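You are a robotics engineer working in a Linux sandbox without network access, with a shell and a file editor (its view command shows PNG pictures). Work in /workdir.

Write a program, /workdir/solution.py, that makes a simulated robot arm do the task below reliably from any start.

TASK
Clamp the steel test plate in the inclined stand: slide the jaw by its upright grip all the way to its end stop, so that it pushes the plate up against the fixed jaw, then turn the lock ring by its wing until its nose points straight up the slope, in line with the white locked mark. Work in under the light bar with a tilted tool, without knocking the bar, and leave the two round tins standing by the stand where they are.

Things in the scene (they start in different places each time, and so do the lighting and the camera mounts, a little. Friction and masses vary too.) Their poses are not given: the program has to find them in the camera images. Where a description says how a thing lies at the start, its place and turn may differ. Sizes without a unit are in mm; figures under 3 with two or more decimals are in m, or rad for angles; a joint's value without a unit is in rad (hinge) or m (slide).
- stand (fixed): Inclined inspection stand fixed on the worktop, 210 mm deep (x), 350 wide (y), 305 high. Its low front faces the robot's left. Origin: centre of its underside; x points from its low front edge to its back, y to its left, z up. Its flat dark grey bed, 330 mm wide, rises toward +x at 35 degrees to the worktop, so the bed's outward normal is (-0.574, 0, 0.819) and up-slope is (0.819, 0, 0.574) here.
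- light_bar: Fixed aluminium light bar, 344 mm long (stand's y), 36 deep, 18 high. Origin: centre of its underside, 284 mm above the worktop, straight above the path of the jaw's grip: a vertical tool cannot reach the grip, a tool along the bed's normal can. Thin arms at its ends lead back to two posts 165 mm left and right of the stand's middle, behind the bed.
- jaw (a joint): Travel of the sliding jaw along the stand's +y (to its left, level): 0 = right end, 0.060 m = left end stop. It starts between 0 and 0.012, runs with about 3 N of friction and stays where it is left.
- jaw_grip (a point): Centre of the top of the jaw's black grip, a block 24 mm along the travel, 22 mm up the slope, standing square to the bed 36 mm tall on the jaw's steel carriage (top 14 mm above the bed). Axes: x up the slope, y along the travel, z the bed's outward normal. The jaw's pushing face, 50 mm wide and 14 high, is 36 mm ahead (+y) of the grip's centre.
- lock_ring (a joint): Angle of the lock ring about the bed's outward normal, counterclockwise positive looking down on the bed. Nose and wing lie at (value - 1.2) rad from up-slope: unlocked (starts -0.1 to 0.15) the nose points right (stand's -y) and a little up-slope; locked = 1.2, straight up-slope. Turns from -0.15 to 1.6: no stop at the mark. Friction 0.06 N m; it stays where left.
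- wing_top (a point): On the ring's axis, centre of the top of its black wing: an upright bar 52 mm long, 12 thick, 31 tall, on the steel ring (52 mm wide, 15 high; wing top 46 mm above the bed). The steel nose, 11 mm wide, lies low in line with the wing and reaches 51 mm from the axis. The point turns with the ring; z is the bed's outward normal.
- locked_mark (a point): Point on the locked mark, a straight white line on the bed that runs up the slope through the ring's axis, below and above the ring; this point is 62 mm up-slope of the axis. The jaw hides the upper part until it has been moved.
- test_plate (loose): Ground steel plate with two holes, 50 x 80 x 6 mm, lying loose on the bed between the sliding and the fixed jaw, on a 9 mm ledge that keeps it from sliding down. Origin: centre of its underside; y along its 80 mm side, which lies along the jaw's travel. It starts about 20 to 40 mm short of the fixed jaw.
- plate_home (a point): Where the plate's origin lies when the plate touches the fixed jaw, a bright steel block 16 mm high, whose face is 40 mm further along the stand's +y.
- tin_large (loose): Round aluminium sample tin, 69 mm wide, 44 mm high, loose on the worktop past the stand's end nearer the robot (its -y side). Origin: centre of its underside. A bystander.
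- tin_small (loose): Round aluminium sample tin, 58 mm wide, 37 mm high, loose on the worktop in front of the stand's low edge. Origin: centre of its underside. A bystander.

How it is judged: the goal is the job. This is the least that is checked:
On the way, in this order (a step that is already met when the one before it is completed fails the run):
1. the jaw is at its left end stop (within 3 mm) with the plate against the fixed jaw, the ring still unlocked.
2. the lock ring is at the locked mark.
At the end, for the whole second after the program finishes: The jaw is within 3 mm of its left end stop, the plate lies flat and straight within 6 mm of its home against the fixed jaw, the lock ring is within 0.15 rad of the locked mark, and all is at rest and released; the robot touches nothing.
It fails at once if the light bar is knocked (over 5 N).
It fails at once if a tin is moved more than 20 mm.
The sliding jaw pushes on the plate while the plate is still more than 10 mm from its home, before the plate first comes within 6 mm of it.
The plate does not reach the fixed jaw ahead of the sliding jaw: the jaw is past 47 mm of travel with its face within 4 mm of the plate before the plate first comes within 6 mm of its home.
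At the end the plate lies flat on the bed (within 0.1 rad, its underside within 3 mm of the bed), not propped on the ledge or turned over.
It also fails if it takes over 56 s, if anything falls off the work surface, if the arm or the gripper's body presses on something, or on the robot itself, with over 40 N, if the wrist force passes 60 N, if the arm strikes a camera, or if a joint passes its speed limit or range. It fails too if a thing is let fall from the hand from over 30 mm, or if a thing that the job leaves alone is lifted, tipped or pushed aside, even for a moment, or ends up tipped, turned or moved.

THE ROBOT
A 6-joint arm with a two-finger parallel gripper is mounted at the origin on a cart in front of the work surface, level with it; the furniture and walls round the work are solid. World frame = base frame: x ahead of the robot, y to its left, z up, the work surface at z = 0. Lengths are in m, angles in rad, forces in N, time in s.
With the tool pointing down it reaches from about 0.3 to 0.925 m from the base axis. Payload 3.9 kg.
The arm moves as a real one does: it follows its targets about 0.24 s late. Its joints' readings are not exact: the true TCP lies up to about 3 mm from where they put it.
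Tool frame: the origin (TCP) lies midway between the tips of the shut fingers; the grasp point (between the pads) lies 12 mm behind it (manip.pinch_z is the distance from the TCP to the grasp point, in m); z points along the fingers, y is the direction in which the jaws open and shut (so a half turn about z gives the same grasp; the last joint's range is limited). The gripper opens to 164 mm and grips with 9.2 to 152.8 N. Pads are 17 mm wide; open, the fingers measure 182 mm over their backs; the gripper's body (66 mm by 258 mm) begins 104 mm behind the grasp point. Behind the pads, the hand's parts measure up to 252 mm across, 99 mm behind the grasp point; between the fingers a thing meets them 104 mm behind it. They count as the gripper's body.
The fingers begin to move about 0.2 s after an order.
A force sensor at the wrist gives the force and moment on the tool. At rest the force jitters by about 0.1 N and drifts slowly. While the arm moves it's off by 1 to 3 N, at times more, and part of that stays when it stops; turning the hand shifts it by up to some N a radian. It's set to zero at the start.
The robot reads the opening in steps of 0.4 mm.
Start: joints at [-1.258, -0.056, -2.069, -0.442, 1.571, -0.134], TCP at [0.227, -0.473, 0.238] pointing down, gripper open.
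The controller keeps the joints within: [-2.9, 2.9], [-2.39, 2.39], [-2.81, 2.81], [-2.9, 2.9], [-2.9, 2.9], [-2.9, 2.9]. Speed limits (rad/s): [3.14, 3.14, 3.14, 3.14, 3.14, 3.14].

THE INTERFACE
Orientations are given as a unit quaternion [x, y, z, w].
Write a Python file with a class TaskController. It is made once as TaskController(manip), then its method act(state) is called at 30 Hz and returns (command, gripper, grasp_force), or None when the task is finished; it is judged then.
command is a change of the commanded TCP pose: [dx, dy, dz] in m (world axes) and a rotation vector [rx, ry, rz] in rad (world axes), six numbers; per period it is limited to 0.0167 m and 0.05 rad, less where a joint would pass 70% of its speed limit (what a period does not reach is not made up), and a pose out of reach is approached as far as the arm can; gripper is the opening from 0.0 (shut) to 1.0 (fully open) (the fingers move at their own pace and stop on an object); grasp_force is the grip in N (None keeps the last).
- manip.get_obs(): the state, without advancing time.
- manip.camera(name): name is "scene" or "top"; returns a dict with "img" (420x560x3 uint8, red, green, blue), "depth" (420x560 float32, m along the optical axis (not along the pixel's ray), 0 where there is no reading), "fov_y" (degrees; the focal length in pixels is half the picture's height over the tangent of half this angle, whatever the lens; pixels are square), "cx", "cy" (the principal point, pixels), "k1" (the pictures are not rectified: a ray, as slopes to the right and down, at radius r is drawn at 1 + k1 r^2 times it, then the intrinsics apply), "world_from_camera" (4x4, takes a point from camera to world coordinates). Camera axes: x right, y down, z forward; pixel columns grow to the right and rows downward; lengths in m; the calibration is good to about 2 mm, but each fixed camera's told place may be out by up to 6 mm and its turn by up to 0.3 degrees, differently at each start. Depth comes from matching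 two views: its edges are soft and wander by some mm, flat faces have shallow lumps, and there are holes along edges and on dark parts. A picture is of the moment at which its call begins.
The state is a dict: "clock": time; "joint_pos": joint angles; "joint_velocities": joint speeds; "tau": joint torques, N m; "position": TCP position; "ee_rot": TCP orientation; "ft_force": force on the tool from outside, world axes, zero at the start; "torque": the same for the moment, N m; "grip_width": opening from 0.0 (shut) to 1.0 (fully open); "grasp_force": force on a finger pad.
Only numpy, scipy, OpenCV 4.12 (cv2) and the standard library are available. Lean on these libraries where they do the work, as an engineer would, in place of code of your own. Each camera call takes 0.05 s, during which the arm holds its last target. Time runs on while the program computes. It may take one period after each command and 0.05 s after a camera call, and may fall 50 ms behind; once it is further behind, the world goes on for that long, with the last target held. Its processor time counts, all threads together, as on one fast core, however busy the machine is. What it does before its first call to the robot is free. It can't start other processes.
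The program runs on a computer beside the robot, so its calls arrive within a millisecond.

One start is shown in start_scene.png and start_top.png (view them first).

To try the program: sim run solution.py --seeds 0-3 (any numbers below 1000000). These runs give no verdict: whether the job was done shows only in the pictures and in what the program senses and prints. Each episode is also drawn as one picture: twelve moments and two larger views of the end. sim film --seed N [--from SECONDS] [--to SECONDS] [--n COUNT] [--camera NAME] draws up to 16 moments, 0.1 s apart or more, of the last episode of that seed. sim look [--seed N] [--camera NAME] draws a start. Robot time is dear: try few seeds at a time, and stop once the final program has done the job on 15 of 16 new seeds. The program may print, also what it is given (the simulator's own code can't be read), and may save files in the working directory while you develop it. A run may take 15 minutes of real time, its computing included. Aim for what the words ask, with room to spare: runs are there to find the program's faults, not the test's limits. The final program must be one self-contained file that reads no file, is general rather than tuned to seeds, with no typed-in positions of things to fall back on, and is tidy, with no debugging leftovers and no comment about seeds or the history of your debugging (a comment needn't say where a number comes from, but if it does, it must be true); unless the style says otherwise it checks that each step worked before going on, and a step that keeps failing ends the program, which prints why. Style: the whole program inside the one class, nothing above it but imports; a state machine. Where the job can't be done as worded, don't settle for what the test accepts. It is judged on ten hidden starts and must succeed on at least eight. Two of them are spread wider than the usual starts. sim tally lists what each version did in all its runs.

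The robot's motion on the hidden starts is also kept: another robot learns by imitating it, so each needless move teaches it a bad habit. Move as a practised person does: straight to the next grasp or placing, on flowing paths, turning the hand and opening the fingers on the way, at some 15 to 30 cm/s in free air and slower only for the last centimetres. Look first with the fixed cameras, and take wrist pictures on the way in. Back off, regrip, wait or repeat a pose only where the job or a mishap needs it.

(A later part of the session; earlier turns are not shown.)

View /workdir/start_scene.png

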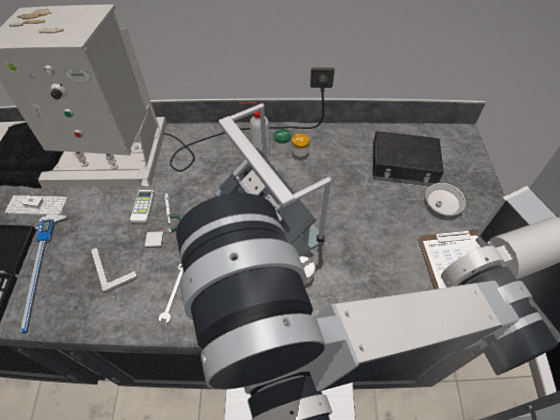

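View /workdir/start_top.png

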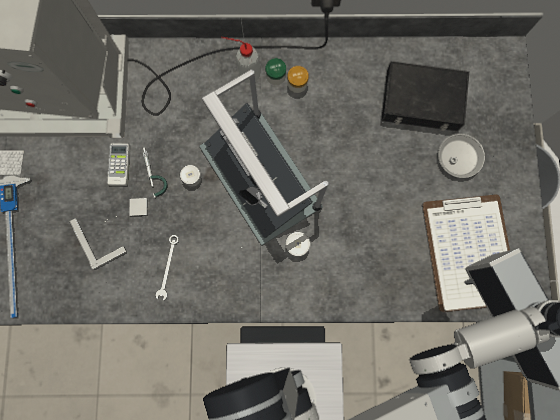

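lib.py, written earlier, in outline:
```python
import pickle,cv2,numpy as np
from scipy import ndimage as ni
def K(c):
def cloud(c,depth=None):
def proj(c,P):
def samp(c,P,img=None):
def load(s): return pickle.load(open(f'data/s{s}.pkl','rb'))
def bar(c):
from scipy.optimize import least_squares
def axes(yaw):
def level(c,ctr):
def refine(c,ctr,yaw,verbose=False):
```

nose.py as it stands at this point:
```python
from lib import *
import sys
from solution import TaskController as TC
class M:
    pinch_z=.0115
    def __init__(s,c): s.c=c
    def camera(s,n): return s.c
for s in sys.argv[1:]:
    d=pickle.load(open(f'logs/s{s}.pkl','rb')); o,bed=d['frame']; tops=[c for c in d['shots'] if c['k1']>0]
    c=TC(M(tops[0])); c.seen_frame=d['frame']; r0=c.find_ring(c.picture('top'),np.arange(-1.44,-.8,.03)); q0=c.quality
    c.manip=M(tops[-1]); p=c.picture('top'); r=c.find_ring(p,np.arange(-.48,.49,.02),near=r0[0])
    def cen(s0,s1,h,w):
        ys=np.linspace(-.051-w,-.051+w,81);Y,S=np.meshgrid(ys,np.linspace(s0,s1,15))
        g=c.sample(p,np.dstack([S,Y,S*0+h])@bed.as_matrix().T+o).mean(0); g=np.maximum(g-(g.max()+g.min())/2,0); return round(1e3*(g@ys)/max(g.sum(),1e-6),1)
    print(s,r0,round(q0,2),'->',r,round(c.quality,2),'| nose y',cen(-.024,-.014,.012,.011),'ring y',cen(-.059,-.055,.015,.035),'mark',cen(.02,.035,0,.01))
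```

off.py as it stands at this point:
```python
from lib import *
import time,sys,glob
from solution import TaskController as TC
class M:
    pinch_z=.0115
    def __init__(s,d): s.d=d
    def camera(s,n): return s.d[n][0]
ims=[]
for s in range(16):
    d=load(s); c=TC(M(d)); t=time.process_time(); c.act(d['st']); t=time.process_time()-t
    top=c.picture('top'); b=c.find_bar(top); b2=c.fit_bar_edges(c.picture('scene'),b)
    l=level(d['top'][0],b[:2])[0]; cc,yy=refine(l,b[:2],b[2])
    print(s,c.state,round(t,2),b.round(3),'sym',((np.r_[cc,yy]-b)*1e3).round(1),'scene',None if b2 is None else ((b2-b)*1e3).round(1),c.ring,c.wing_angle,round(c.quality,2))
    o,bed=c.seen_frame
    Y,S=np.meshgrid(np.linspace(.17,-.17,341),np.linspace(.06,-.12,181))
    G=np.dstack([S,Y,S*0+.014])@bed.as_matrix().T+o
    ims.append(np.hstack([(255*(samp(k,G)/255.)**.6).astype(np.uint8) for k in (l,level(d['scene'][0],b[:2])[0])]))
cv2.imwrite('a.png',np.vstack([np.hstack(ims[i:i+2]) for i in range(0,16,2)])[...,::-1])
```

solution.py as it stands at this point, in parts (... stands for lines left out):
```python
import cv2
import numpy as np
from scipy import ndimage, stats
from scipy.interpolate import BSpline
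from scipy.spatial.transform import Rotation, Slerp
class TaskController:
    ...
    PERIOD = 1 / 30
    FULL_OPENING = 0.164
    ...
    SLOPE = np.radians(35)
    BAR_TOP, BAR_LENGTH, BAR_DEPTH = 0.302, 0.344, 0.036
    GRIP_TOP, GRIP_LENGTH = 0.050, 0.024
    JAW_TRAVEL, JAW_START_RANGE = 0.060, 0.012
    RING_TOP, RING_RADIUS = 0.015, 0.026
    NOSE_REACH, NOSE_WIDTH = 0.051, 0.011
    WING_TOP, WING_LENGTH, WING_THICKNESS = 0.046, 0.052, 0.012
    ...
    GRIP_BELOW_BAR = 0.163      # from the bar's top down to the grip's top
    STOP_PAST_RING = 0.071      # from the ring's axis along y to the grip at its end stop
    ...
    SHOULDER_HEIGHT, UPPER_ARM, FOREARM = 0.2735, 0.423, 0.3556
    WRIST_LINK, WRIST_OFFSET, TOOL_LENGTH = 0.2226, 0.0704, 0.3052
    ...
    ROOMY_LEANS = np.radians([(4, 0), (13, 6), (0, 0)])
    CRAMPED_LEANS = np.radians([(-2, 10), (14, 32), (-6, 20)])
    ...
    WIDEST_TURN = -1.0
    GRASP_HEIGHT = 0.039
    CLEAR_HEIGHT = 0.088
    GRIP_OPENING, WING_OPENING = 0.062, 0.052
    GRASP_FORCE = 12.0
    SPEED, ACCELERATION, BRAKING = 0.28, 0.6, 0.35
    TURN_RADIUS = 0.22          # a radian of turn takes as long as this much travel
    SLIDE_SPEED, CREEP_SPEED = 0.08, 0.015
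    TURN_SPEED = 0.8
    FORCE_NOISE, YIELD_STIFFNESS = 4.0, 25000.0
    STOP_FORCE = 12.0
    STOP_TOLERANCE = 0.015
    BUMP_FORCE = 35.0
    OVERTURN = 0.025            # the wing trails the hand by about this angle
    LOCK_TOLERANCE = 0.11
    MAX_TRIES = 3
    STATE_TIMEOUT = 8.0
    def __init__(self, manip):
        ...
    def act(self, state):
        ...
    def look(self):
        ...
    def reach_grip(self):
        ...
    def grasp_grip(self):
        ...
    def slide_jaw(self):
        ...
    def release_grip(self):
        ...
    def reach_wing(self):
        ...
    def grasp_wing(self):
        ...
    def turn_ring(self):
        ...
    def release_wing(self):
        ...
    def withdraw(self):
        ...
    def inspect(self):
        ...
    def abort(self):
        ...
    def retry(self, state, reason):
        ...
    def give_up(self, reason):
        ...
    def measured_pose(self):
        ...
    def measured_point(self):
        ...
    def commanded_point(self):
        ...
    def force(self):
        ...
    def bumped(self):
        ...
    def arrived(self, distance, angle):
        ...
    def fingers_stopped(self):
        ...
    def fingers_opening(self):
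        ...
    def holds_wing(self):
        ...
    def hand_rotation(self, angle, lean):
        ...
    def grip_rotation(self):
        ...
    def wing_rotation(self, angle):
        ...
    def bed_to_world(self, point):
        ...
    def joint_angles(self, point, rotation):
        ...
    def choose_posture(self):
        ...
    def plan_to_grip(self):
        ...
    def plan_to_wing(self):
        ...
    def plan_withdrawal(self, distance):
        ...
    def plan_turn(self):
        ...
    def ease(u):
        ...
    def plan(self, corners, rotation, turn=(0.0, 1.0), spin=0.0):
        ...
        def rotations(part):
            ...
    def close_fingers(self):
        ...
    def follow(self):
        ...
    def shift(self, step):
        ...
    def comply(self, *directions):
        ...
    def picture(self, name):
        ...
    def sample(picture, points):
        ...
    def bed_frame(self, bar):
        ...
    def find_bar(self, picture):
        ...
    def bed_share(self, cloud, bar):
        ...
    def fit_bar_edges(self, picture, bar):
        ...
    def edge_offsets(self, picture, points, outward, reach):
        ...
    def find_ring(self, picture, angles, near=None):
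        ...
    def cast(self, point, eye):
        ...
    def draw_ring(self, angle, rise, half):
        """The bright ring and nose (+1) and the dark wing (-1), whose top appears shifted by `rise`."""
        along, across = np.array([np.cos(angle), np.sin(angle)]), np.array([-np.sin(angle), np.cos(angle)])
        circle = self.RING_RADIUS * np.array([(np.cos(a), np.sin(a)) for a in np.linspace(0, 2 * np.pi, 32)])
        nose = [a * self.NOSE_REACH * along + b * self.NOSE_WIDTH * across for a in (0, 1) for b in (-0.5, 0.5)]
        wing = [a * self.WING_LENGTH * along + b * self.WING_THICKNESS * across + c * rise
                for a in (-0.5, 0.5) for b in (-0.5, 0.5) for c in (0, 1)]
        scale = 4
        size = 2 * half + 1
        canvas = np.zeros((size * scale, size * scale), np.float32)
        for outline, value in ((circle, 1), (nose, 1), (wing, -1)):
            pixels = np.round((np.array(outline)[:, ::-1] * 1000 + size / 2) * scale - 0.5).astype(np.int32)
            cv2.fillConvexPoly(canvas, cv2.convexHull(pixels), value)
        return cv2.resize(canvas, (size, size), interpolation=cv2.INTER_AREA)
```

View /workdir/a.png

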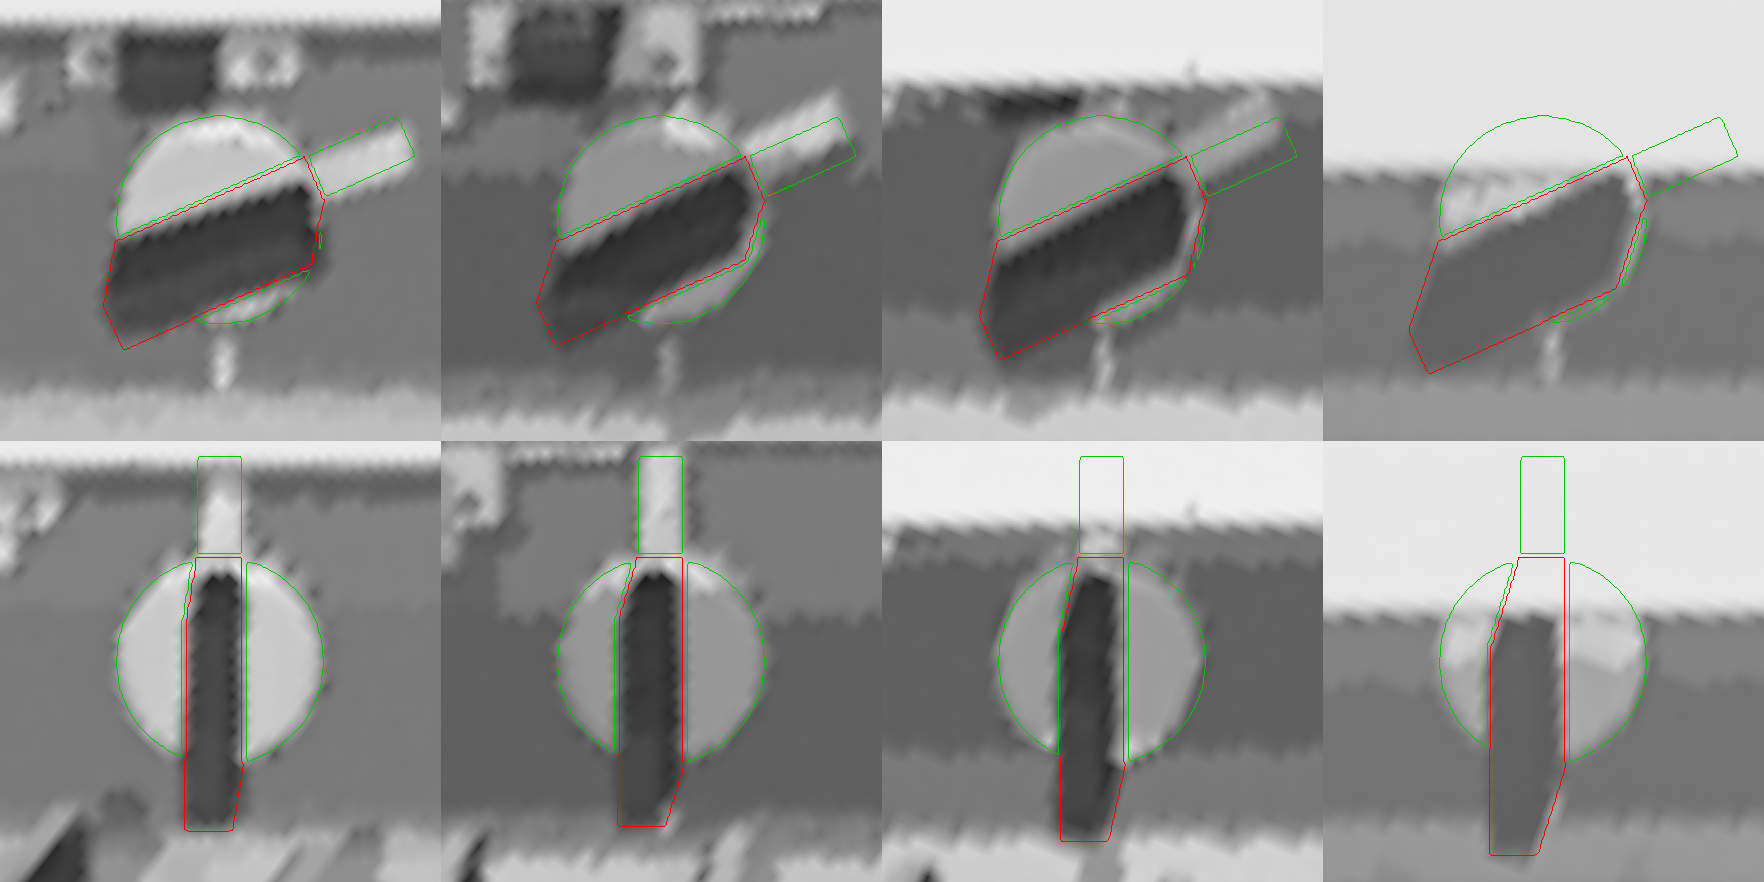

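```bash
cd /workdir; python - <<'E'
s=open('solution.py').read()
a="        for outline, value in ((circle, 1), (nose, 1), (wing, -1)):\n"
b='''            cv2.fillConvexPoly(canvas, cv2.convexHull(pixels), value)
'''
assert a in s and b in s
s=s.replace(b,b+'''        canvas = cv2.dilate(canvas, np.ones((2 * scale + 1,) * 2))     # bright bleeds over dark in the pictures
''')
s=s.replace("for c in (0, 1)]","for c in (0.1, 1.05)]")
open('solution.py','w').write(s)
s=open('nose.py').read().replace("q0=c.quality","q0=0").replace("round(c.quality,2)","''").split("'| nose")[0]+")\n"
open('nose.py','w').write(s)
s=open('off.py').read().replace("round(c.quality,2)","c.flipped").replace("c.wing_angle","c.find_ring(top,np.arange(-1.44,-.8,.03))[1].round(2)")
open('off.py','w').write(s)
E
python nose.py 2 8 9 12 15 0 1 3 4; python off.py | cut -c1-12,50-; cat solution.py
```

```text
2 (array([-0.055, -0.051]), np.float64(-1.0499999999999996)) 0 -> (array([-0.054, -0.05 ]), np.float64(0.020000000000000462)) 
8 (array([-0.056, -0.051]), np.float64(-1.2299999999999998)) 0 -> (array([-0.056, -0.051]), np.float64(-0.019999999999999574)) 
9 (array([-0.056, -0.051]), np.float64(-1.0199999999999996)) 0 -> (array([-0.056, -0.051]), np.float64(4.440892098500626e-16)) 
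12 (array([-0.056, -0.049]), np.float64(-1.0499999999999996)) 0 -> (array([-0.056, -0.05 ]), np.float64(4.440892098500626e-16)) 
15 (array([-0.056, -0.05 ]), np.float64(-1.1099999999999997)) 0 -> (array([-0.054, -0.05 ]), np.float64(4.440892098500626e-16)) 
0 (array([-0.056, -0.051]), np.float64(-1.1999999999999997)) 0 -> (array([-0.055, -0.052]), np.float64(4.440892098500626e-16)) 
1 (array([-0.057, -0.051]), np.float64(-1.0799999999999996)) 0 -> (array([-0.057, -0.051]), np.float64(-0.019999999999999574)) 
3 (array([-0.056, -0.052]), np.float64(-1.1399999999999997)) 0 -> (array([-0.055, -0.052]), np.float64(-0.03999999999999959)) 
4 (array([-0.056, -0.05 ]), np.float64(-1.2299999999999998)) 0 -> (array([-0.054, -0.051]), np.float64(4.440892098500626e-16)) 
0 reach_grip0.5 -1. ] scene [-13.   -2.6  -1.7] [-0.056 -0.051] -1.2 True
1 reach_grip2 -0.2 -0.3] scene [ 3.8 -6.   0. ] [-0.057 -0.051] -1.08 False
2 reach_grip.9 -1.3] scene [-4.8  4.5  0. ] [-0.055 -0.051] -1.05 True
3 reach_grip8 -0.2 -1.3] scene [-1.8  6.3  0. ] [-0.056 -0.052] -1.14 False
4 reach_grip0.6 -1.1] scene [2.5 0.4 6. ] [-0.056 -0.05 ] -1.23 True
5 reach_grip  -0.4 -2. ] scene [2.5 2.3 3.7] [-0.056 -0.051] -1.05 False
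6 reach_grip7 -0.5  0.1] scene [ 3.8  4.6 -1.4] [-0.056 -0.051] -1.14 False
7 reach_grip5 -0.4 -1.5] scene [-2.8 -0.2 -3. ] [-0.056 -0.049] -1.17 False
8 reach_grip  0.2 -0.5] scene [5.2 1.5 0. ] [-0.056 -0.051] -1.23 False
9 reach_grip1 -0.4 -1.6] scene [-14.8   1.8   0. ] [-0.056 -0.051] -1.02 False
10 reach_gri.2 -0.4 -0.9] scene [ 0.3  2.1 -0.7] [-0.057 -0.05 ] -1.2 False
11 reach_gri.  -0.6 -0.6] scene [2.9 0.2 4.5] [-0.056 -0.051] -1.11 False
12 reach_gri.4 -0.1  1.3] scene [ 2.2 -4.9  1.9] [-0.056 -0.049] -1.05 False
13 reach_gri.5 -0.5 -0.9] scene [-6.6 -0.8 -2.2] [-0.056 -0.049] -1.05 False
14 reach_gri.  0. ] scene [ 1.9 -0.7 -3.2] [-0.056 -0.051] -1.26 False
15 reach_gri-0.7 -1.4] scene [-2.7 -6.5 -5.7] [-0.056 -0.05 ] -1.11 True
import cv2
import numpy as np
from scipy import ndimage, stats
from scipy.interpolate import BSpline
from scipy.spatial.transform import Rotation, Slerp


class TaskController:
    """Slides the stand's jaw to its end stop, then turns the lock ring to its mark.

    The cameras give the stand's pose (from its light bar) and the ring's place and angle;
    touch takes out what error is left. Places on the stand are in the bed frame: x up the
    slope, y along the jaw's travel, z out of the bed, origin on the grip's line of
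    travel, midway along the bed. The wing's angle counts from up-slope, so that locked is 0.
    """

    PERIOD = 1 / 30
    FULL_OPENING = 0.164

    # The stand's dimensions, from its description.
    SLOPE = np.radians(35)
    BAR_TOP, BAR_LENGTH, BAR_DEPTH = 0.302, 0.344, 0.036
    GRIP_TOP, GRIP_LENGTH = 0.050, 0.024
    JAW_TRAVEL, JAW_START_RANGE = 0.060, 0.012
    RING_TOP, RING_RADIUS = 0.015, 0.026
    NOSE_REACH, NOSE_WIDTH = 0.051, 0.011
    WING_TOP, WING_LENGTH, WING_THICKNESS = 0.046, 0.052, 0.012
    # Two more, measured in pictures of it.
    GRIP_BELOW_BAR = 0.163      # from the bar's top down to the grip's top
    STOP_PAST_RING = 0.071      # from the ring's axis along y to the grip at its end stop

    # The arm's link lengths, fitted to its joint readings.
    SHOULDER_HEIGHT, UPPER_ARM, FOREARM = 0.2735, 0.423, 0.3556
    WRIST_LINK, WRIST_OFFSET, TOOL_LENGTH = 0.2226, 0.0704, 0.3052

    # How the hand leans off the bed's normal (down-slope, toward +y) on the grip, on the
    # unlocked wing and on the locked wing. Square to the bed, its wide body would reach the
    # light bar when turned across the unlocked wing. Leaning toward +y, away from the robot,
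    # gives the arm room when the stand is close.
    ROOMY_LEANS = np.radians([(4, 0), (13, 6), (0, 0)])
    CRAMPED_LEANS = np.radians([(-2, 10), (14, 32), (-6, 20)])
    # The hand turns no further than this toward the bar; the closing fingers bring the wing round.
    WIDEST_TURN = -1.0
    GRASP_HEIGHT = 0.039
    CLEAR_HEIGHT = 0.088
    GRIP_OPENING, WING_OPENING = 0.062, 0.052
    GRASP_FORCE = 12.0

    SPEED, ACCELERATION, BRAKING = 0.28, 0.6, 0.35
    TURN_RADIUS = 0.22          # a radian of turn takes as long as this much travel
    SLIDE_SPEED, CREEP_SPEED = 0.08, 0.015
    TURN_SPEED = 0.8
    FORCE_NOISE, YIELD_STIFFNESS = 4.0, 25000.0
    STOP_FORCE = 12.0
    STOP_TOLERANCE = 0.015
    BUMP_FORCE = 35.0
    OVERTURN = 0.025            # the wing trails the hand by about this angle
    LOCK_TOLERANCE = 0.11
    MAX_TRIES = 3
    STATE_TIMEOUT = 8.0

    def __init__(self, manip):
        self.manip = manip
        self.states = {
            "look": self.look,
            "reach_grip": self.reach_grip,
            "grasp_grip": self.grasp_grip,
            "slide_jaw": self.slide_jaw,
            "release_grip": self.release_grip,
            "reach_wing": self.reach_wing,
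            "grasp_wing": self.grasp_wing,
            "turn_ring": self.turn_ring,
            "release_wing": self.release_wing,
            "withdraw": self.withdraw,
            "inspect": self.inspect,
            "abort": self.abort,
        }
        self.state, self.ticks = "look", 0
        self.failures = {}
        self.obs = None
        self.position = self.rotation = None    # the commanded pose of the grasp point
        self.opening = self.FULL_OPENING
        self.path = []                          # (step, rotation) still to command, one per period
        self.rest_force = np.zeros(3)
        self.widths = []
        self.origin = self.bed = None           # the bed frame in the world
        self.ring = self.wing_angle = None      # the ring's axis on the bed; where the hand takes the wing
        self.seen_frame = self.seen_ring = None  # bed frame and ring's axis as the top camera sees them
        self.stop_y = self.grasp_y = None
        self.leans, self.flipped = self.ROOMY_LEANS, False

    def act(self, state):
        """Runs the current state for one period. A state returns the next one's name to leave."""
        self.obs = state
        if self.position is None:
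            self.position, self.rotation = self.measured_pose()
        self.widths = self.widths[-3:] + [state["grip_width"] * self.FULL_OPENING]
        position, rotation = self.position, self.rotation

        following = self.states[self.state]()
        self.ticks += 1
        if following is None and self.ticks * self.PERIOD > self.STATE_TIMEOUT:
            following = self.give_up(f"{self.state} takes too long")
        if following == "done":
            return None
        if following:
            self.state, self.ticks = following, 0

        tip = [0, 0, self.manip.pinch_z]
        command = np.r_[self.position + self.rotation.apply(tip) - position - rotation.apply(tip),
                        (self.rotation * rotation.inv()).as_rotvec()]
        return command, self.opening / self.FULL_OPENING, self.GRASP_FORCE

    # ---- States ----

    def look(self):
        top = self.picture("top")
        bar = self.find_bar(top)
        if bar is None:
            return self.retry("look", "the top camera does not show the stand")
        self.seen_frame = self.bed_frame(bar)
        ring = self.find_ring(top, np.arange(-1.44, -0.8, 0.03))
        if ring is None:
            return self.retry("look", "the top camera does not show an unlocked ring")
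        self.seen_ring = ring[0]
        self.ring, self.wing_angle = ring[0].copy(), max(ring[1], self.WIDEST_TURN)
        self.stop_y = self.ring[1] + self.STOP_PAST_RING
        self.grasp_y = self.stop_y - self.JAW_TRAVEL + 0.75 * self.JAW_START_RANGE

        # The two cameras' mounting errors are independent, so their mean is the better guess.
        second = self.fit_bar_edges(self.picture("scene"), bar)
        if second is not None and np.abs(second - bar).max() < 0.02:
            bar[:2] = (bar[:2] + second[:2]) / 2
        self.origin, self.bed = self.bed_frame(bar)
        self.choose_posture()
        return "reach_grip"

    def reach_grip(self):
        if self.ticks == 0:
            self.plan_to_grip()
            self.opening = self.GRIP_OPENING
        if self.bumped():
            return self.give_up("the hand met something on its way to the grip")
        if self.follow() and self.arrived(0.008, 0.05):
            return "grasp_grip"

    def grasp_grip(self):
        self.close_fingers()
        if not self.fingers_stopped():
            return None
        if abs(self.widths[-1] - self.GRIP_LENGTH) > 0.004:
            return self.retry("reach_grip", "the fingers did not close on the jaw's grip")
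        return "slide_jaw"

    def slide_jaw(self):
        y = self.measured_point()[1]
        if -self.force()[1] > self.STOP_FORCE:
            if y < self.stop_y - self.STOP_TOLERANCE:
                self.grasp_y = y
                return self.retry("reach_grip", "the jaw sticks short of its end stop")
            self.shift([0, y - self.commanded_point()[1], 0])
            self.ring[1] += y - self.stop_y
            self.stop_y = y
            return "release_grip"
        if self.widths[-1] < self.GRIP_LENGTH / 2 or y > self.stop_y + 2 * self.STOP_TOLERANCE:
            return self.give_up("the jaw did not meet its end stop")

        run = max(self.stop_y - 0.006 - self.commanded_point()[1], 0.0)
        speed = min(self.ACCELERATION * (self.ticks + 1) * self.PERIOD, self.SLIDE_SPEED,
                    np.sqrt(self.CREEP_SPEED ** 2 + self.BRAKING * run))
        self.shift([0, speed * self.PERIOD, 0])
        self.comply([1, 0, 0], [0, 0, 1])

    def release_grip(self):
        self.opening = self.WING_OPENING
        if self.fingers_opening():
            return "reach_wing"

    def reach_wing(self):
        if self.ticks == 0:
            self.plan_to_wing()
            self.opening = self.WING_OPENING
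        if self.bumped():
            return self.give_up("the hand met something on its way to the wing")
        if self.follow() and self.arrived(0.008, 0.05):
            return "grasp_wing"

    def grasp_wing(self):
        across = np.array([-np.sin(self.wing_angle), np.cos(self.wing_angle), 0])
        self.close_fingers()
        self.comply(across)
        centred = abs(self.force() @ across) < 2 * self.FORCE_NOISE
        if not (self.fingers_stopped() and (centred or self.ticks > 90)):
            return None
        self.ring = self.commanded_point()[:2]
        if not centred or not self.holds_wing():
            return self.retry("reach_wing", "the fingers did not close on the wing")
        return "turn_ring"

    def turn_ring(self):
        if self.ticks == 0:
            self.plan_turn()
        if self.bumped() or not self.holds_wing():
            return self.give_up("the ring does not turn freely")
        self.comply(*np.eye(3))
        if self.follow() and self.arrived(0.003, 0.012):
            return "release_wing"

    def release_wing(self):
        self.opening = self.WING_OPENING
        if self.fingers_opening():
            return "withdraw"

    def withdraw(self):
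        if self.ticks == 0:
            self.plan_withdrawal(0.08)
        if self.follow() and self.arrived(0.005, 0.05):
            return "inspect"

    def inspect(self):
        ring = self.find_ring(self.picture("top"), np.arange(-0.48, 0.49, 0.02), near=self.seen_ring)
        if ring is None:
            print("Done by touch alone: the top camera does not show the ring after the turn.")
        elif abs(ring[1]) > self.LOCK_TOLERANCE:
            self.wing_angle = ring[1]
            return self.retry("reach_wing", f"the ring is {ring[1]:.2f} rad off its mark")
        else:
            print(f"Done: the jaw is at its end stop and the ring {ring[1]:+.2f} rad from its mark.")
        return "done"

    def abort(self):
        """Lets go and backs away from the bed."""
        if self.ticks == 0:
            self.opening = max(self.opening, self.WING_OPENING)
            self.plan_withdrawal(0.05)
        if self.ticks > 12 and self.follow():
            return "done"

    def retry(self, state, reason):
        self.failures[state] = self.failures.get(state, 0) + 1
        if self.failures[state] >= self.MAX_TRIES:
            return self.give_up(reason)
        print(f"Trying again: {reason}.")
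        return state

    def give_up(self, reason):
        print(f"Giving up: {reason}.")
        return "done" if self.state in ("look", "inspect", "abort") else "abort"

    # ---- Sensing ----

    def measured_pose(self):
        rotation = Rotation.from_quat(self.obs["ee_rot"])
        return self.obs["position"] - rotation.apply([0, 0, self.manip.pinch_z]), rotation

    def measured_point(self):
        return self.bed.inv().apply(self.measured_pose()[0] - self.origin)

    def commanded_point(self):
        return self.bed.inv().apply(self.position - self.origin)

    def force(self):
        """The force on the hand in bed axes, less the reading before the last grasp."""
        return self.bed.inv().apply(self.obs["ft_force"] - self.rest_force)

    def bumped(self):
        return np.linalg.norm(self.force()) > self.BUMP_FORCE

    def arrived(self, distance, angle):
        position, rotation = self.measured_pose()
        return (np.linalg.norm(position - self.position) < distance
                and (rotation * self.rotation.inv()).magnitude() < angle)

    def fingers_stopped(self):
        return self.ticks > 10 and np.ptp(self.widths) < 0.0006

    def fingers_opening(self):
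        return self.widths[-1] > self.widths[0] + 0.002

    def holds_wing(self):
        return 0.6 * self.WING_THICKNESS < self.widths[-1] < 2 * self.WING_THICKNESS

    # ---- Motion ----

    def hand_rotation(self, angle, lean):
        """The hand at this lean, its fingers closing across a bar that lies at this angle."""
        z = np.array([np.tan(lean[0]), -np.tan(lean[1]), -1])
        y = np.cross(z, [np.cos(angle), np.sin(angle), 0]) * (-1 if self.flipped else 1)
        axes = np.c_[np.cross(y, z), y, z]
        return self.bed * Rotation.from_matrix(axes / np.linalg.norm(axes, axis=0))

    def grip_rotation(self):
        return self.hand_rotation(0.0, self.leans[0])

    def wing_rotation(self, angle):
        unlocked = np.clip(angle / self.WIDEST_TURN, 0, 1)
        return self.hand_rotation(angle, unlocked * self.leans[1] + (1 - unlocked) * self.leans[2])

    def bed_to_world(self, point):
        return self.origin + self.bed.apply(point)

    def joint_angles(self, point, rotation):
        """The elbow's, the wrist link's and the last joint's angle for a grasp at a bed point."""
< truncated lines 329-342 >
...p.cross(tool, link))
        return np.array([-elbow, np.arctan2(link @ ahead, link[2]) - forearm, roll])

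    def choose_posture(self):
        """Leans no further than the arm's room asks, and flips the hand if the last joint needs it."""
        grip, wing = [0, self.grasp_y, self.GRASP_HEIGHT], [*self.ring, self.GRASP_HEIGHT]
        for share in np.linspace(0, 1, 6):
            self.leans = (1 - share) * self.ROOMY_LEANS + share * self.CRAMPED_LEANS
            joints = np.array([self.joint_angles(grip, self.grip_rotation()),
                               self.joint_angles(wing, self.wing_rotation(self.wing_angle)),
                               self.joint_angles(wing, self.wing_rotation(0.0))])
            if (np.abs(joints[:, :2]) < [2.6, 2.2]).all():
                break
        self.flipped = joints[1, 2] % (2 * np.pi) > 2.8

    def plan_to_grip(self):
        """Over the light bar's near end, then down in front of the bar along the bed's normal."""
        rotation = self.grip_rotation()
        entry, above, goal = ([0, self.grasp_y, height] for height in (0.17, self.CLEAR_HEIGHT, self.GRASP_HEIGHT))
        if self.failures.get("reach_grip"):
            self.plan([self.bed_to_world(above), self.bed_to_world(goal)], rotation)
            return
        cruise = self.BAR_TOP + 0.10
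        crest = np.r_[self.bed_to_world([0, self.grasp_y - 0.03, 0.18])[:2], cruise]
        climb = np.r_[self.position[:2] + 0.12 * (crest[:2] - self.position[:2]), cruise]
        self.plan([climb, crest, *map(self.bed_to_world, (entry, above, goal))], rotation,
                  turn=(0.0, 0.8), spin=-np.pi if self.flipped else 0.0)

    def plan_to_wing(self):
        """Up off what was held and down on the wing, turning once clear of the light bar."""
        rotation = self.wing_rotation(self.wing_angle)
        lift = self.bed_to_world([*self.commanded_point()[:2], self.CLEAR_HEIGHT])
        goal = self.bed_to_world([*self.ring, self.GRASP_HEIGHT])
        above = goal - rotation.apply([0, 0, 0.06])
        self.plan([lift, above, goal], rotation, turn=(0.15, 0.85))

    def plan_withdrawal(self, distance):
        self.plan([self.position + self.bed.apply([0, 0, distance])], self.rotation)

    def plan_turn(self):
        turn = -self.wing_angle - np.sign(self.wing_angle) * self.OVERTURN
        steps = int(abs(turn) / self.TURN_SPEED / self.PERIOD) + 6
        angles = self.wing_angle + turn * self.ease(np.arange(1, steps + 1) / steps)
        self.path = [(np.zeros(3), self.wing_rotation(angle)) for angle in angles]

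    @staticmethod
    def ease(u):
        u = np.clip(u, 0, 1)
        return u * u * (3 - 2 * u)

    def plan(self, corners, rotation, turn=(0.0, 1.0), spin=0.0):
        """Plans a path that rounds off the corners and ends on the last one.

        The hand turns to `rotation` over the share `turn` of the path's length, `spin` of it
        about its own axis (which settles the way round for a half turn).
        """
        corners = np.array([self.position, *corners])
        degree = min(2, len(corners) - 1)
        knots = np.r_[[0] * degree, np.linspace(0, 1, len(corners) - degree + 1), [1] * degree]
        points = BSpline(knots, corners, degree)(np.linspace(0, 1, 400))
        lengths = np.linalg.norm(np.diff(points, axis=0), axis=1)
        share = np.r_[0, np.cumsum(lengths)] / lengths.sum()
        turned = self.ease((share - turn[0]) / (turn[1] - turn[0]))
        slerp = Slerp([0, 1], Rotation.concatenate([self.rotation, rotation * Rotation.from_euler("z", -spin)]))

        def rotations(part):
            return slerp(part) * Rotation.from_rotvec(np.outer(part, [0, 0, spin]))

        along = rotations(turned)
        steps = np.hypot(lengths, (along[1:] * along[:-1].inv()).magnitude() * self.TURN_RADIUS)
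        behind = np.cumsum(steps) - steps / 2
        speeds = np.sqrt(2 * np.minimum(self.ACCELERATION * behind, self.BRAKING * (steps.sum() - behind)))
        times = np.r_[0, np.cumsum(steps / np.clip(speeds, 1e-6, self.SPEED))]
        clock = np.linspace(0, times[-1], int(times[-1] / self.PERIOD) + 2)

        positions = np.column_stack([np.interp(clock, times, axis) for axis in points.T])
        self.path = list(zip(np.diff(positions, axis=0), rotations(np.interp(clock[1:], times, turned))))

    def close_fingers(self):
        """Orders the fingers shut and, until they start to move, notes the force at rest."""
        self.opening = 0.0
        if self.ticks < 7:
            self.rest_force = self.obs["ft_force"].copy()

    def follow(self):
        """Commands the path's next step; true once none is left."""
        if self.path:
            step, self.rotation = self.path.pop(0)
            self.position = self.position + step
        return not self.path

    def shift(self, step):
        self.position = self.position + self.bed.apply(step)

    def comply(self, *directions):
        """Gives way to the force along directions of the bed frame.

        The target is drawn to just beyond where the hand really is, which stays stable
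        although the arm is stiff and follows late.
        """
        for direction in map(np.asarray, directions):
            push = self.force() @ direction
            excess = push - np.clip(push, -self.FORCE_NOISE, self.FORCE_NOISE)
            gap = (self.measured_point() - self.commanded_point()) @ direction + excess / self.YIELD_STIFFNESS
            if gap * excess > 0:
                self.shift(0.3 * gap * direction)

    # ---- Vision ----

    def picture(self, name):
        """A camera's picture with its point cloud, shifted so that the worktop lies at z = 0."""
        shot = self.manip.camera(name)
        rows, columns = shot["depth"].shape
        focal = rows / 2 / np.tan(np.radians(shot["fov_y"]) / 2)
        lens = np.array([[focal, 0, shot["cx"]], [0, focal, shot["cy"]], [0, 0, 1]])
        distortion = np.array([shot["k1"], 0, 0, 0])
        pixels = np.dstack(np.meshgrid(np.arange(columns), np.arange(rows))).astype(np.float32)
        slopes = cv2.undistortPoints(pixels.reshape(-1, 1, 2), lens, distortion).reshape(rows, columns, 2)
        depth = cv2.medianBlur(shot["depth"], 3)
        axes, eye = shot["world_from_camera"][:3, :3], shot["world_from_camera"][:3, 3].copy()
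        cloud = np.dstack([slopes * depth[..., None], depth]) @ axes.T + eye

        middle = cloud[rows // 8:-rows // 4, columns // 4:-columns // 4, 2]
        offset = np.median(middle[np.abs(middle) < 0.015])
        cloud[..., 2] -= offset
        eye[2] -= offset
        return {"grey": cv2.cvtColor(shot["img"], cv2.COLOR_RGB2GRAY).astype(np.float32), "cloud": cloud,
                "axes": axes, "eye": eye, "lens": lens, "k1": shot["k1"]}

    @staticmethod
    def sample(picture, points):
        """The picture's brightness at a grid of world points."""
        local = (points - picture["eye"]) @ picture["axes"]
        slopes = local[..., :2] / local[..., 2:]
        slopes *= 1 + picture["k1"] * (slopes ** 2).sum(-1, keepdims=True)
        pixels = slopes * picture["lens"][0, 0] + picture["lens"][:2, 2]
        return cv2.remap(picture["grey"], pixels.astype(np.float32), None, cv2.INTER_LINEAR)

    def bed_frame(self, bar):
        """The bed frame's origin and rotation for a bar at (x, y, heading of the stand's y)."""
        bed = Rotation.from_euler("yz", [-self.SLOPE, bar[2] - np.pi / 2])
        grip_top = np.r_[bar[:2], self.BAR_TOP - self.GRIP_BELOW_BAR]
        return grip_top - bed.apply([0, 0, self.GRIP_TOP]), bed

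    def find_bar(self, picture):
        """The bar's (x, y, heading): a strip of its size and height with the bed under it."""
        cloud = picture["cloud"]
        high = ndimage.binary_opening(np.abs(cloud[..., 2] - self.BAR_TOP) < 0.02, np.ones((5, 5)))
        count, labels, blobs, _ = cv2.connectedComponentsWithStats(
            ndimage.binary_closing(high, iterations=4).astype(np.uint8))
        for label in range(1, count):
            if blobs[label, cv2.CC_STAT_AREA] < 400:
                continue
            points = cloud[(labels == label) & high][:, :2].astype(np.float32)
            line = cv2.fitLine(points, cv2.DIST_HUBER, 0.01, 1e-4, 1e-4).ravel().astype(float)
            along = (points - line[2:]) @ line[:2]
            if abs(np.ptp(along) - self.BAR_LENGTH) > 0.04:
                continue
            centre = line[2:] + line[:2] * (along.min() + along.max()) / 2
            for heading in np.arctan2(line[1], line[0]) + np.array([0, np.pi]):
                bar = np.r_[centre, heading]
                if self.bed_share(cloud, bar) > 0.5:
                    return self.fit_bar_edges(picture, bar)
        return None

    def bed_share(self, cloud, bar):
        """How much of what is seen near the bed's place lies in the bed's plane."""
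        origin, bed = self.bed_frame(bar)
        local = np.abs(bed.inv().apply(cloud[::3, ::3].reshape(-1, 3) - origin))
        near = local[(local < [0.08, 0.15, 0.06]).all(1)]
        return np.mean(near[:, 2] < 0.015) if len(near) > 50 else 0.0

    def fit_bar_edges(self, picture, bar):
        """Sharpens the bar's pose on the two edges of its top that face away from the camera."""
        bar = bar.copy()
        for reach in (0.020, 0.008, 0.006):
            centre = np.r_[bar[:2], self.BAR_TOP]
            along = np.array([np.cos(bar[2]), np.sin(bar[2]), 0])
            across = np.array([-along[1], along[0], 0])
            to_end = along * np.sign((centre - picture["eye"]) @ along)
            to_side = across * np.sign((centre - picture["eye"]) @ across)

            places = np.linspace(-0.45, 0.45, 60) * self.BAR_LENGTH
            side = self.edge_offsets(picture, centre + to_side * self.BAR_DEPTH / 2 + np.outer(places, along),
                                     to_side, reach)
            if np.isfinite(side).mean() < 0.5:
                return None
            seen = np.isfinite(side)
            skew, offset = stats.siegelslopes(side[seen], places[seen])
            centre += offset * to_side
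            places = np.linspace(-0.3, 0.3, 12) * self.BAR_DEPTH
            end = self.edge_offsets(picture, centre + to_end * self.BAR_LENGTH / 2 + np.outer(places, across),
                                    to_end, reach)
            if np.isfinite(end).mean() < 0.5:
                return None
            centre += np.nanmedian(end) * to_end
            bar = np.r_[centre[:2], bar[2] + skew * (to_side @ across)]
        return bar

    def edge_offsets(self, picture, points, outward, reach):
        """How far outward of each point the picture turns from bright to dark (NaN if it does not)."""
        step = 0.00025
        offsets = np.arange(-reach, reach, step)
        profiles = self.sample(picture, points[:, None] + offsets[:, None] * outward)
        fall = -ndimage.gaussian_filter1d(profiles, 5, axis=1, order=1)
        return np.where(fall.max(1) > 2.0, offsets[fall.argmax(1)], np.nan)

    def find_ring(self, picture, angles, near=None):
        """The ring's axis on the bed and its wing's angle, by matching drawings of the ring.

        The lower bed is resampled square-on at 1 mm a pixel. Taking off each row's median removes
        the light bar and its shadow, which both run along the rows. `near` confines the search
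        to an axis found before.
        """
        origin, bed = self.seen_frame
        eye = bed.inv().apply(picture["eye"] - origin)
        xs, ys = np.arange(-0.135, 0.025, 0.001), np.arange(-0.160, 0.160, 0.001)
        grid = np.dstack([*np.meshgrid(xs, ys, indexing="ij"), np.full((len(xs), len(ys)), self.RING_TOP)])
        view = np.log(self.sample(picture, grid @ bed.as_matrix().T + origin) + 4)
        background = np.median(view, axis=1, keepdims=True)
        contrast = np.clip((view - background) / 0.25, -1, 1).astype(np.float32)

        # Rows hidden by the light bar say nothing for or against a match.
        bar_top = bed.inv().apply([0, 0, self.GRIP_BELOW_BAR]) + [0, 0, self.GRIP_TOP]
        half_depth = np.array([np.cos(self.SLOPE), 0, -np.sin(self.SLOPE)]) * (self.BAR_DEPTH / 2 + 0.002)
        front, back = (self.cast(edge, eye)[0] for edge in (bar_top - half_depth, bar_top + half_depth))
        shown = np.broadcast_to(((xs < front) | (xs > back))[:, None], view.shape).astype(np.float32)
        contrast *= shown

        half = 55
        size = 2 * half + 1
        surround = cv2.circle(np.zeros((size, size), np.float32), (half, half), 36, 1, -1)
        place = np.array([xs.mean(), ys.mean()])
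        allowed = True if near is None else (np.abs(grid[half:-half, half:-half, :2] - near) < 0.0035).all(-1)
        for candidates in (angles[::4], angles):
            rise = self.cast(np.r_[place, self.WING_TOP], eye) - place
            matches = []
            for angle in candidates:
                drawing = self.draw_ring(angle, rise, half)
                seen = cv2.matchTemplate(contrast ** 2, np.maximum(surround, np.abs(drawing)), cv2.TM_CCORR)
                drawn = cv2.matchTemplate(shown[:, :size], drawing ** 2, cv2.TM_CCORR)
                score = cv2.matchTemplate(contrast, drawing, cv2.TM_CCORR) / np.sqrt((seen + 20) * (drawn + 20))
                row, column = np.unravel_index(np.argmax(np.where(allowed, score, -1)), score.shape)
                matches.append((score[row, column], angle, xs[row + half], ys[column + half]))
            quality, angle, *place = max(matches)
        return (np.array(place), angle) if quality > 0.45 else None

    def cast(self, point, eye):
        """Where a point appears from the eye in the plane of the ring's top (bed frame)."""
        return (eye + (point - eye) * (eye[2] - self.RING_TOP) / (eye[2] - point[2]))[:2]

    def draw_ring(self, angle, rise, half):
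        """The bright ring and nose (+1) and the dark wing (-1), whose top appears shifted by `rise`."""
        along, across = np.array([np.cos(angle), np.sin(angle)]), np.array([-np.sin(angle), np.cos(angle)])
        circle = self.RING_RADIUS * np.array([(np.cos(a), np.sin(a)) for a in np.linspace(0, 2 * np.pi, 32)])
        nose = [a * self.NOSE_REACH * along + b * self.NOSE_WIDTH * across for a in (0, 1) for b in (-0.5, 0.5)]
        wing = [a * self.WING_LENGTH * along + b * self.WING_THICKNESS * across + c * rise
                for a in (-0.5, 0.5) for b in (-0.5, 0.5) for c in (0.1, 1.05)]
        scale = 4
        size = 2 * half + 1
        canvas = np.zeros((size * scale, size * scale), np.float32)
        for outline, value in ((circle, 1), (nose, 1), (wing, -1)):
            pixels = np.round((np.array(outline)[:, ::-1] * 1000 + size / 2) * scale - 0.5).astype(np.int32)
            cv2.fillConvexPoly(canvas, cv2.convexHull(pixels), value)
        canvas = cv2.dilate(canvas, np.ones((2 * scale + 1,) * 2))     # bright bleeds over dark in the pictures
        return cv2.resize(canvas, (size, size), interpolation=cv2.INTER_AREA)
```

```bash
cd /workdir; python - <<'E'
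s=open('solution.py').read()
def rep(a,b,n=1):
    global s
    assert s.count(a)==n,a
    s=s.replace(a,b)
rep('''            end = self.edge_offsets(picture, centre + to_end * self.BAR_LENGTH / 2 + np.outer(places, across),
                                    to_end, reach)
            if np.isfinite(end).mean() < 0.5:
                return None
            centre += np.nanmedian(end) * to_end
''','''            for outward in (to_end, -to_end):   # the near end serves if something bright lies behind the far one
                end = self.edge_offsets(picture, centre + outward * self.BAR_LENGTH / 2 + np.outer(places, across),
                                        outward, reach)
                if np.isfinite(end).mean() >= 0.5:
                    break
            else:
                return None
            centre += np.nanmedian(end) * outward
''')
rep("fall.max(1) > 2.0","fall.max(1) > 0.008 * profiles.max(1)")
rep("self.GRIP_LENGTH) > 0.004","self.GRIP_LENGTH) > 0.006")
rep("for c in (0.1, 1.05)]","for c in (0.1, 1.05)]")
rep('''    def cast(self, point, eye):''','''    def cast(self, point, eye):''')
rep("        canvas = cv2.dilate(canvas, np.ones((2 * scale + 1,) * 2))     # bright bleeds over dark in the pictures\n","        # In the pictures the bright steel bleeds over the dark around it.\n        canvas = cv2.dilate(canvas, np.ones((2 * scale + 1, 2 * scale + 1)))\n")
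rep('''origin on the grip's line of
    travel, midway along the bed. The wing's angle counts from up-slope, so that locked is 0.''','''origin on the bed under the grip's
    line of travel, midway between the bed's ends. The wing's angle counts from up-slope, so
    that locked is 0.''')
open('solution.py','w').write(s)
E
cat > stress.py <<'E'
from lib import *
from solution import TaskController as TC
class M:
    pinch_z=.0115
    def __init__(s,d): s.d=d
    def camera(s,n): return s.d[n][0]
for s in range(16):
    d=load(s); c=TC(M(d)); top=c.picture('top'); b=c.find_bar(top); c.seen_frame=c.bed_frame(b); b2=c.fit_bar_edges(c.picture('scene'),b); out=[None if b2 is None else ((b2-b)*1e3).round()]
    dim=dict(top,grey=top['grey']*.45); out.append(((c.find_bar(dim)-b)*1e3).round()); out.append(c.find_ring(dim,np.arange(-1.44,-.8,.03))[0])
    g=top['grey'].copy(); e=np.r_[b[:2]+.172*np.array([np.cos(b[2]),np.sin(b[2])]),.302]; cv2.circle(g,tuple(proj(d['top'][0],e).astype(int).tolist()),16,float(c.sample(top,np.r_[b[:2],.302][None,None])[0,0]),-1)
    r=c.find_bar(dict(top,grey=g)); out.append(None if r is None else ((r-b)*1e3).round())
    if s in(0,2,4,15):
      for x in(.02,.04,.055):
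        c.BAR_DEPTH=.036+x; out.append(c.find_ring(top,np.arange(-1.44,-.8,.03)))
    print(s,*out)
E
python stress.py
```

```text
0 [-13.  -3.  -2.] [0. 0. 0.] [-0.056 -0.051] [ 1.  0. -1.] (array([-0.056, -0.051]), np.float64(-1.1999999999999997)) (array([-0.056, -0.051]), np.float64(-1.1999999999999997)) (array([-0.057, -0.05 ]), np.float64(-1.1399999999999997))
1 [ 4. -6.  0.] [0. 0. 0.] [-0.057 -0.051] [ 2.  2. -0.]
2 [-5.  4.  0.] [0. 0. 0.] [-0.055 -0.051] [3. 1. 0.] (array([-0.056, -0.05 ]), np.float64(-1.0799999999999996)) (array([-0.056, -0.05 ]), np.float64(-1.0199999999999996)) (array([-0.057, -0.05 ]), np.float64(-1.0799999999999996))
3 [-2.  6.  0.] [0. 0. 0.] [-0.056 -0.052] [ 2.  1. -0.]
4 [2. 0. 6.] [0. 0. 0.] [-0.056 -0.05 ] [ 3.  1. -2.] (array([-0.052, -0.061]), np.float64(-1.3499999999999999)) (array([-0.049, -0.066]), np.float64(-1.0499999999999996)) (array([-0.052, -0.05 ]), np.float64(-0.8099999999999994))
5 [3. 2. 4.] [0. 0. 0.] [-0.056 -0.051] [ 2.  1. -2.]
6 [ 4.  5. -1.] [0. 0. 0.] [-0.056 -0.051] [ 2.  1. -2.]
7 [-3. -0. -3.] [0. 0. 0.] [-0.056 -0.049] [ 3.  1. -1.]
8 [5. 2. 0.] [0. 0. 0.] [-0.056 -0.051] [ 2.  1. -1.]
9 [-15.   2.   0.] [0. 0. 0.] [-0.056 -0.051] [ 2.  1. -1.]
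10 [ 0.  2. -1.] [0. 0. 0.] [-0.058 -0.05 ] [2. 1. 1.]
11 [3. 0. 4.] [0. 0. 0.] [-0.056 -0.051] [ 4.  1. -1.]
12 [ 2. -5.  2.] [0. 0. 0.] [-0.056 -0.049] [3. 1. 1.]
13 [-7. -1. -2.] [0. 0. 0.] [-0.056 -0.049] [ 3.  1. -2.]
14 [ 2. -1. -3.] [0. 0. 0.] [-0.056 -0.051] [ 2.  1. -1.]
15 [-3. -7. -6.] [0. 0. 0.] [-0.056 -0.05 ] [3. 1. 2.] (array([-0.056, -0.05 ]), np.float64(-1.1099999999999997)) (array([-0.056, -0.05 ]), np.float64(-1.0799999999999996)) (array([-0.054, -0.048]), np.float64(-0.8699999999999994))
```

```bash
cd /workdir; cat > ov2.py <<'E'
from lib import *
from solution import TaskController as TC
class M:
    pinch_z=.0115
    def __init__(s,d): s.d=d
    def camera(s,n): return s.d[n][0]
ims=[]
for s in (4,15,2,0):
    c=TC(M(load(s))); p=c.picture('top'); o,bed=c.bed_frame(c.find_bar(p))
    X,Y=np.meshgrid(np.arange(-.135,.025,.0005),np.arange(-.16,.16,.0005),indexing='ij')
    v=np.log(c.sample(p,np.dstack([X,Y,X*0+.015])@bed.as_matrix().T+o)+4); k=np.clip((v-np.median(v,1,keepdims=True))/.25,-1,1)
    g=c.sample(p,np.dstack([X,Y,X*0])@bed.as_matrix().T+o)
    ims.append(np.hstack([(k*127+128)[::-1,::-1],g[::-1,::-1]]))
cv2.imwrite('a.png',np.vstack(ims))
E
python ov2.py
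```

View /workdir/a.png

```text
[ WARN:0@2.050] global loadsave.cpp:1063 imwrite_ Unsupported depth image for selected encoder is fallbacked to CV_8U.
```

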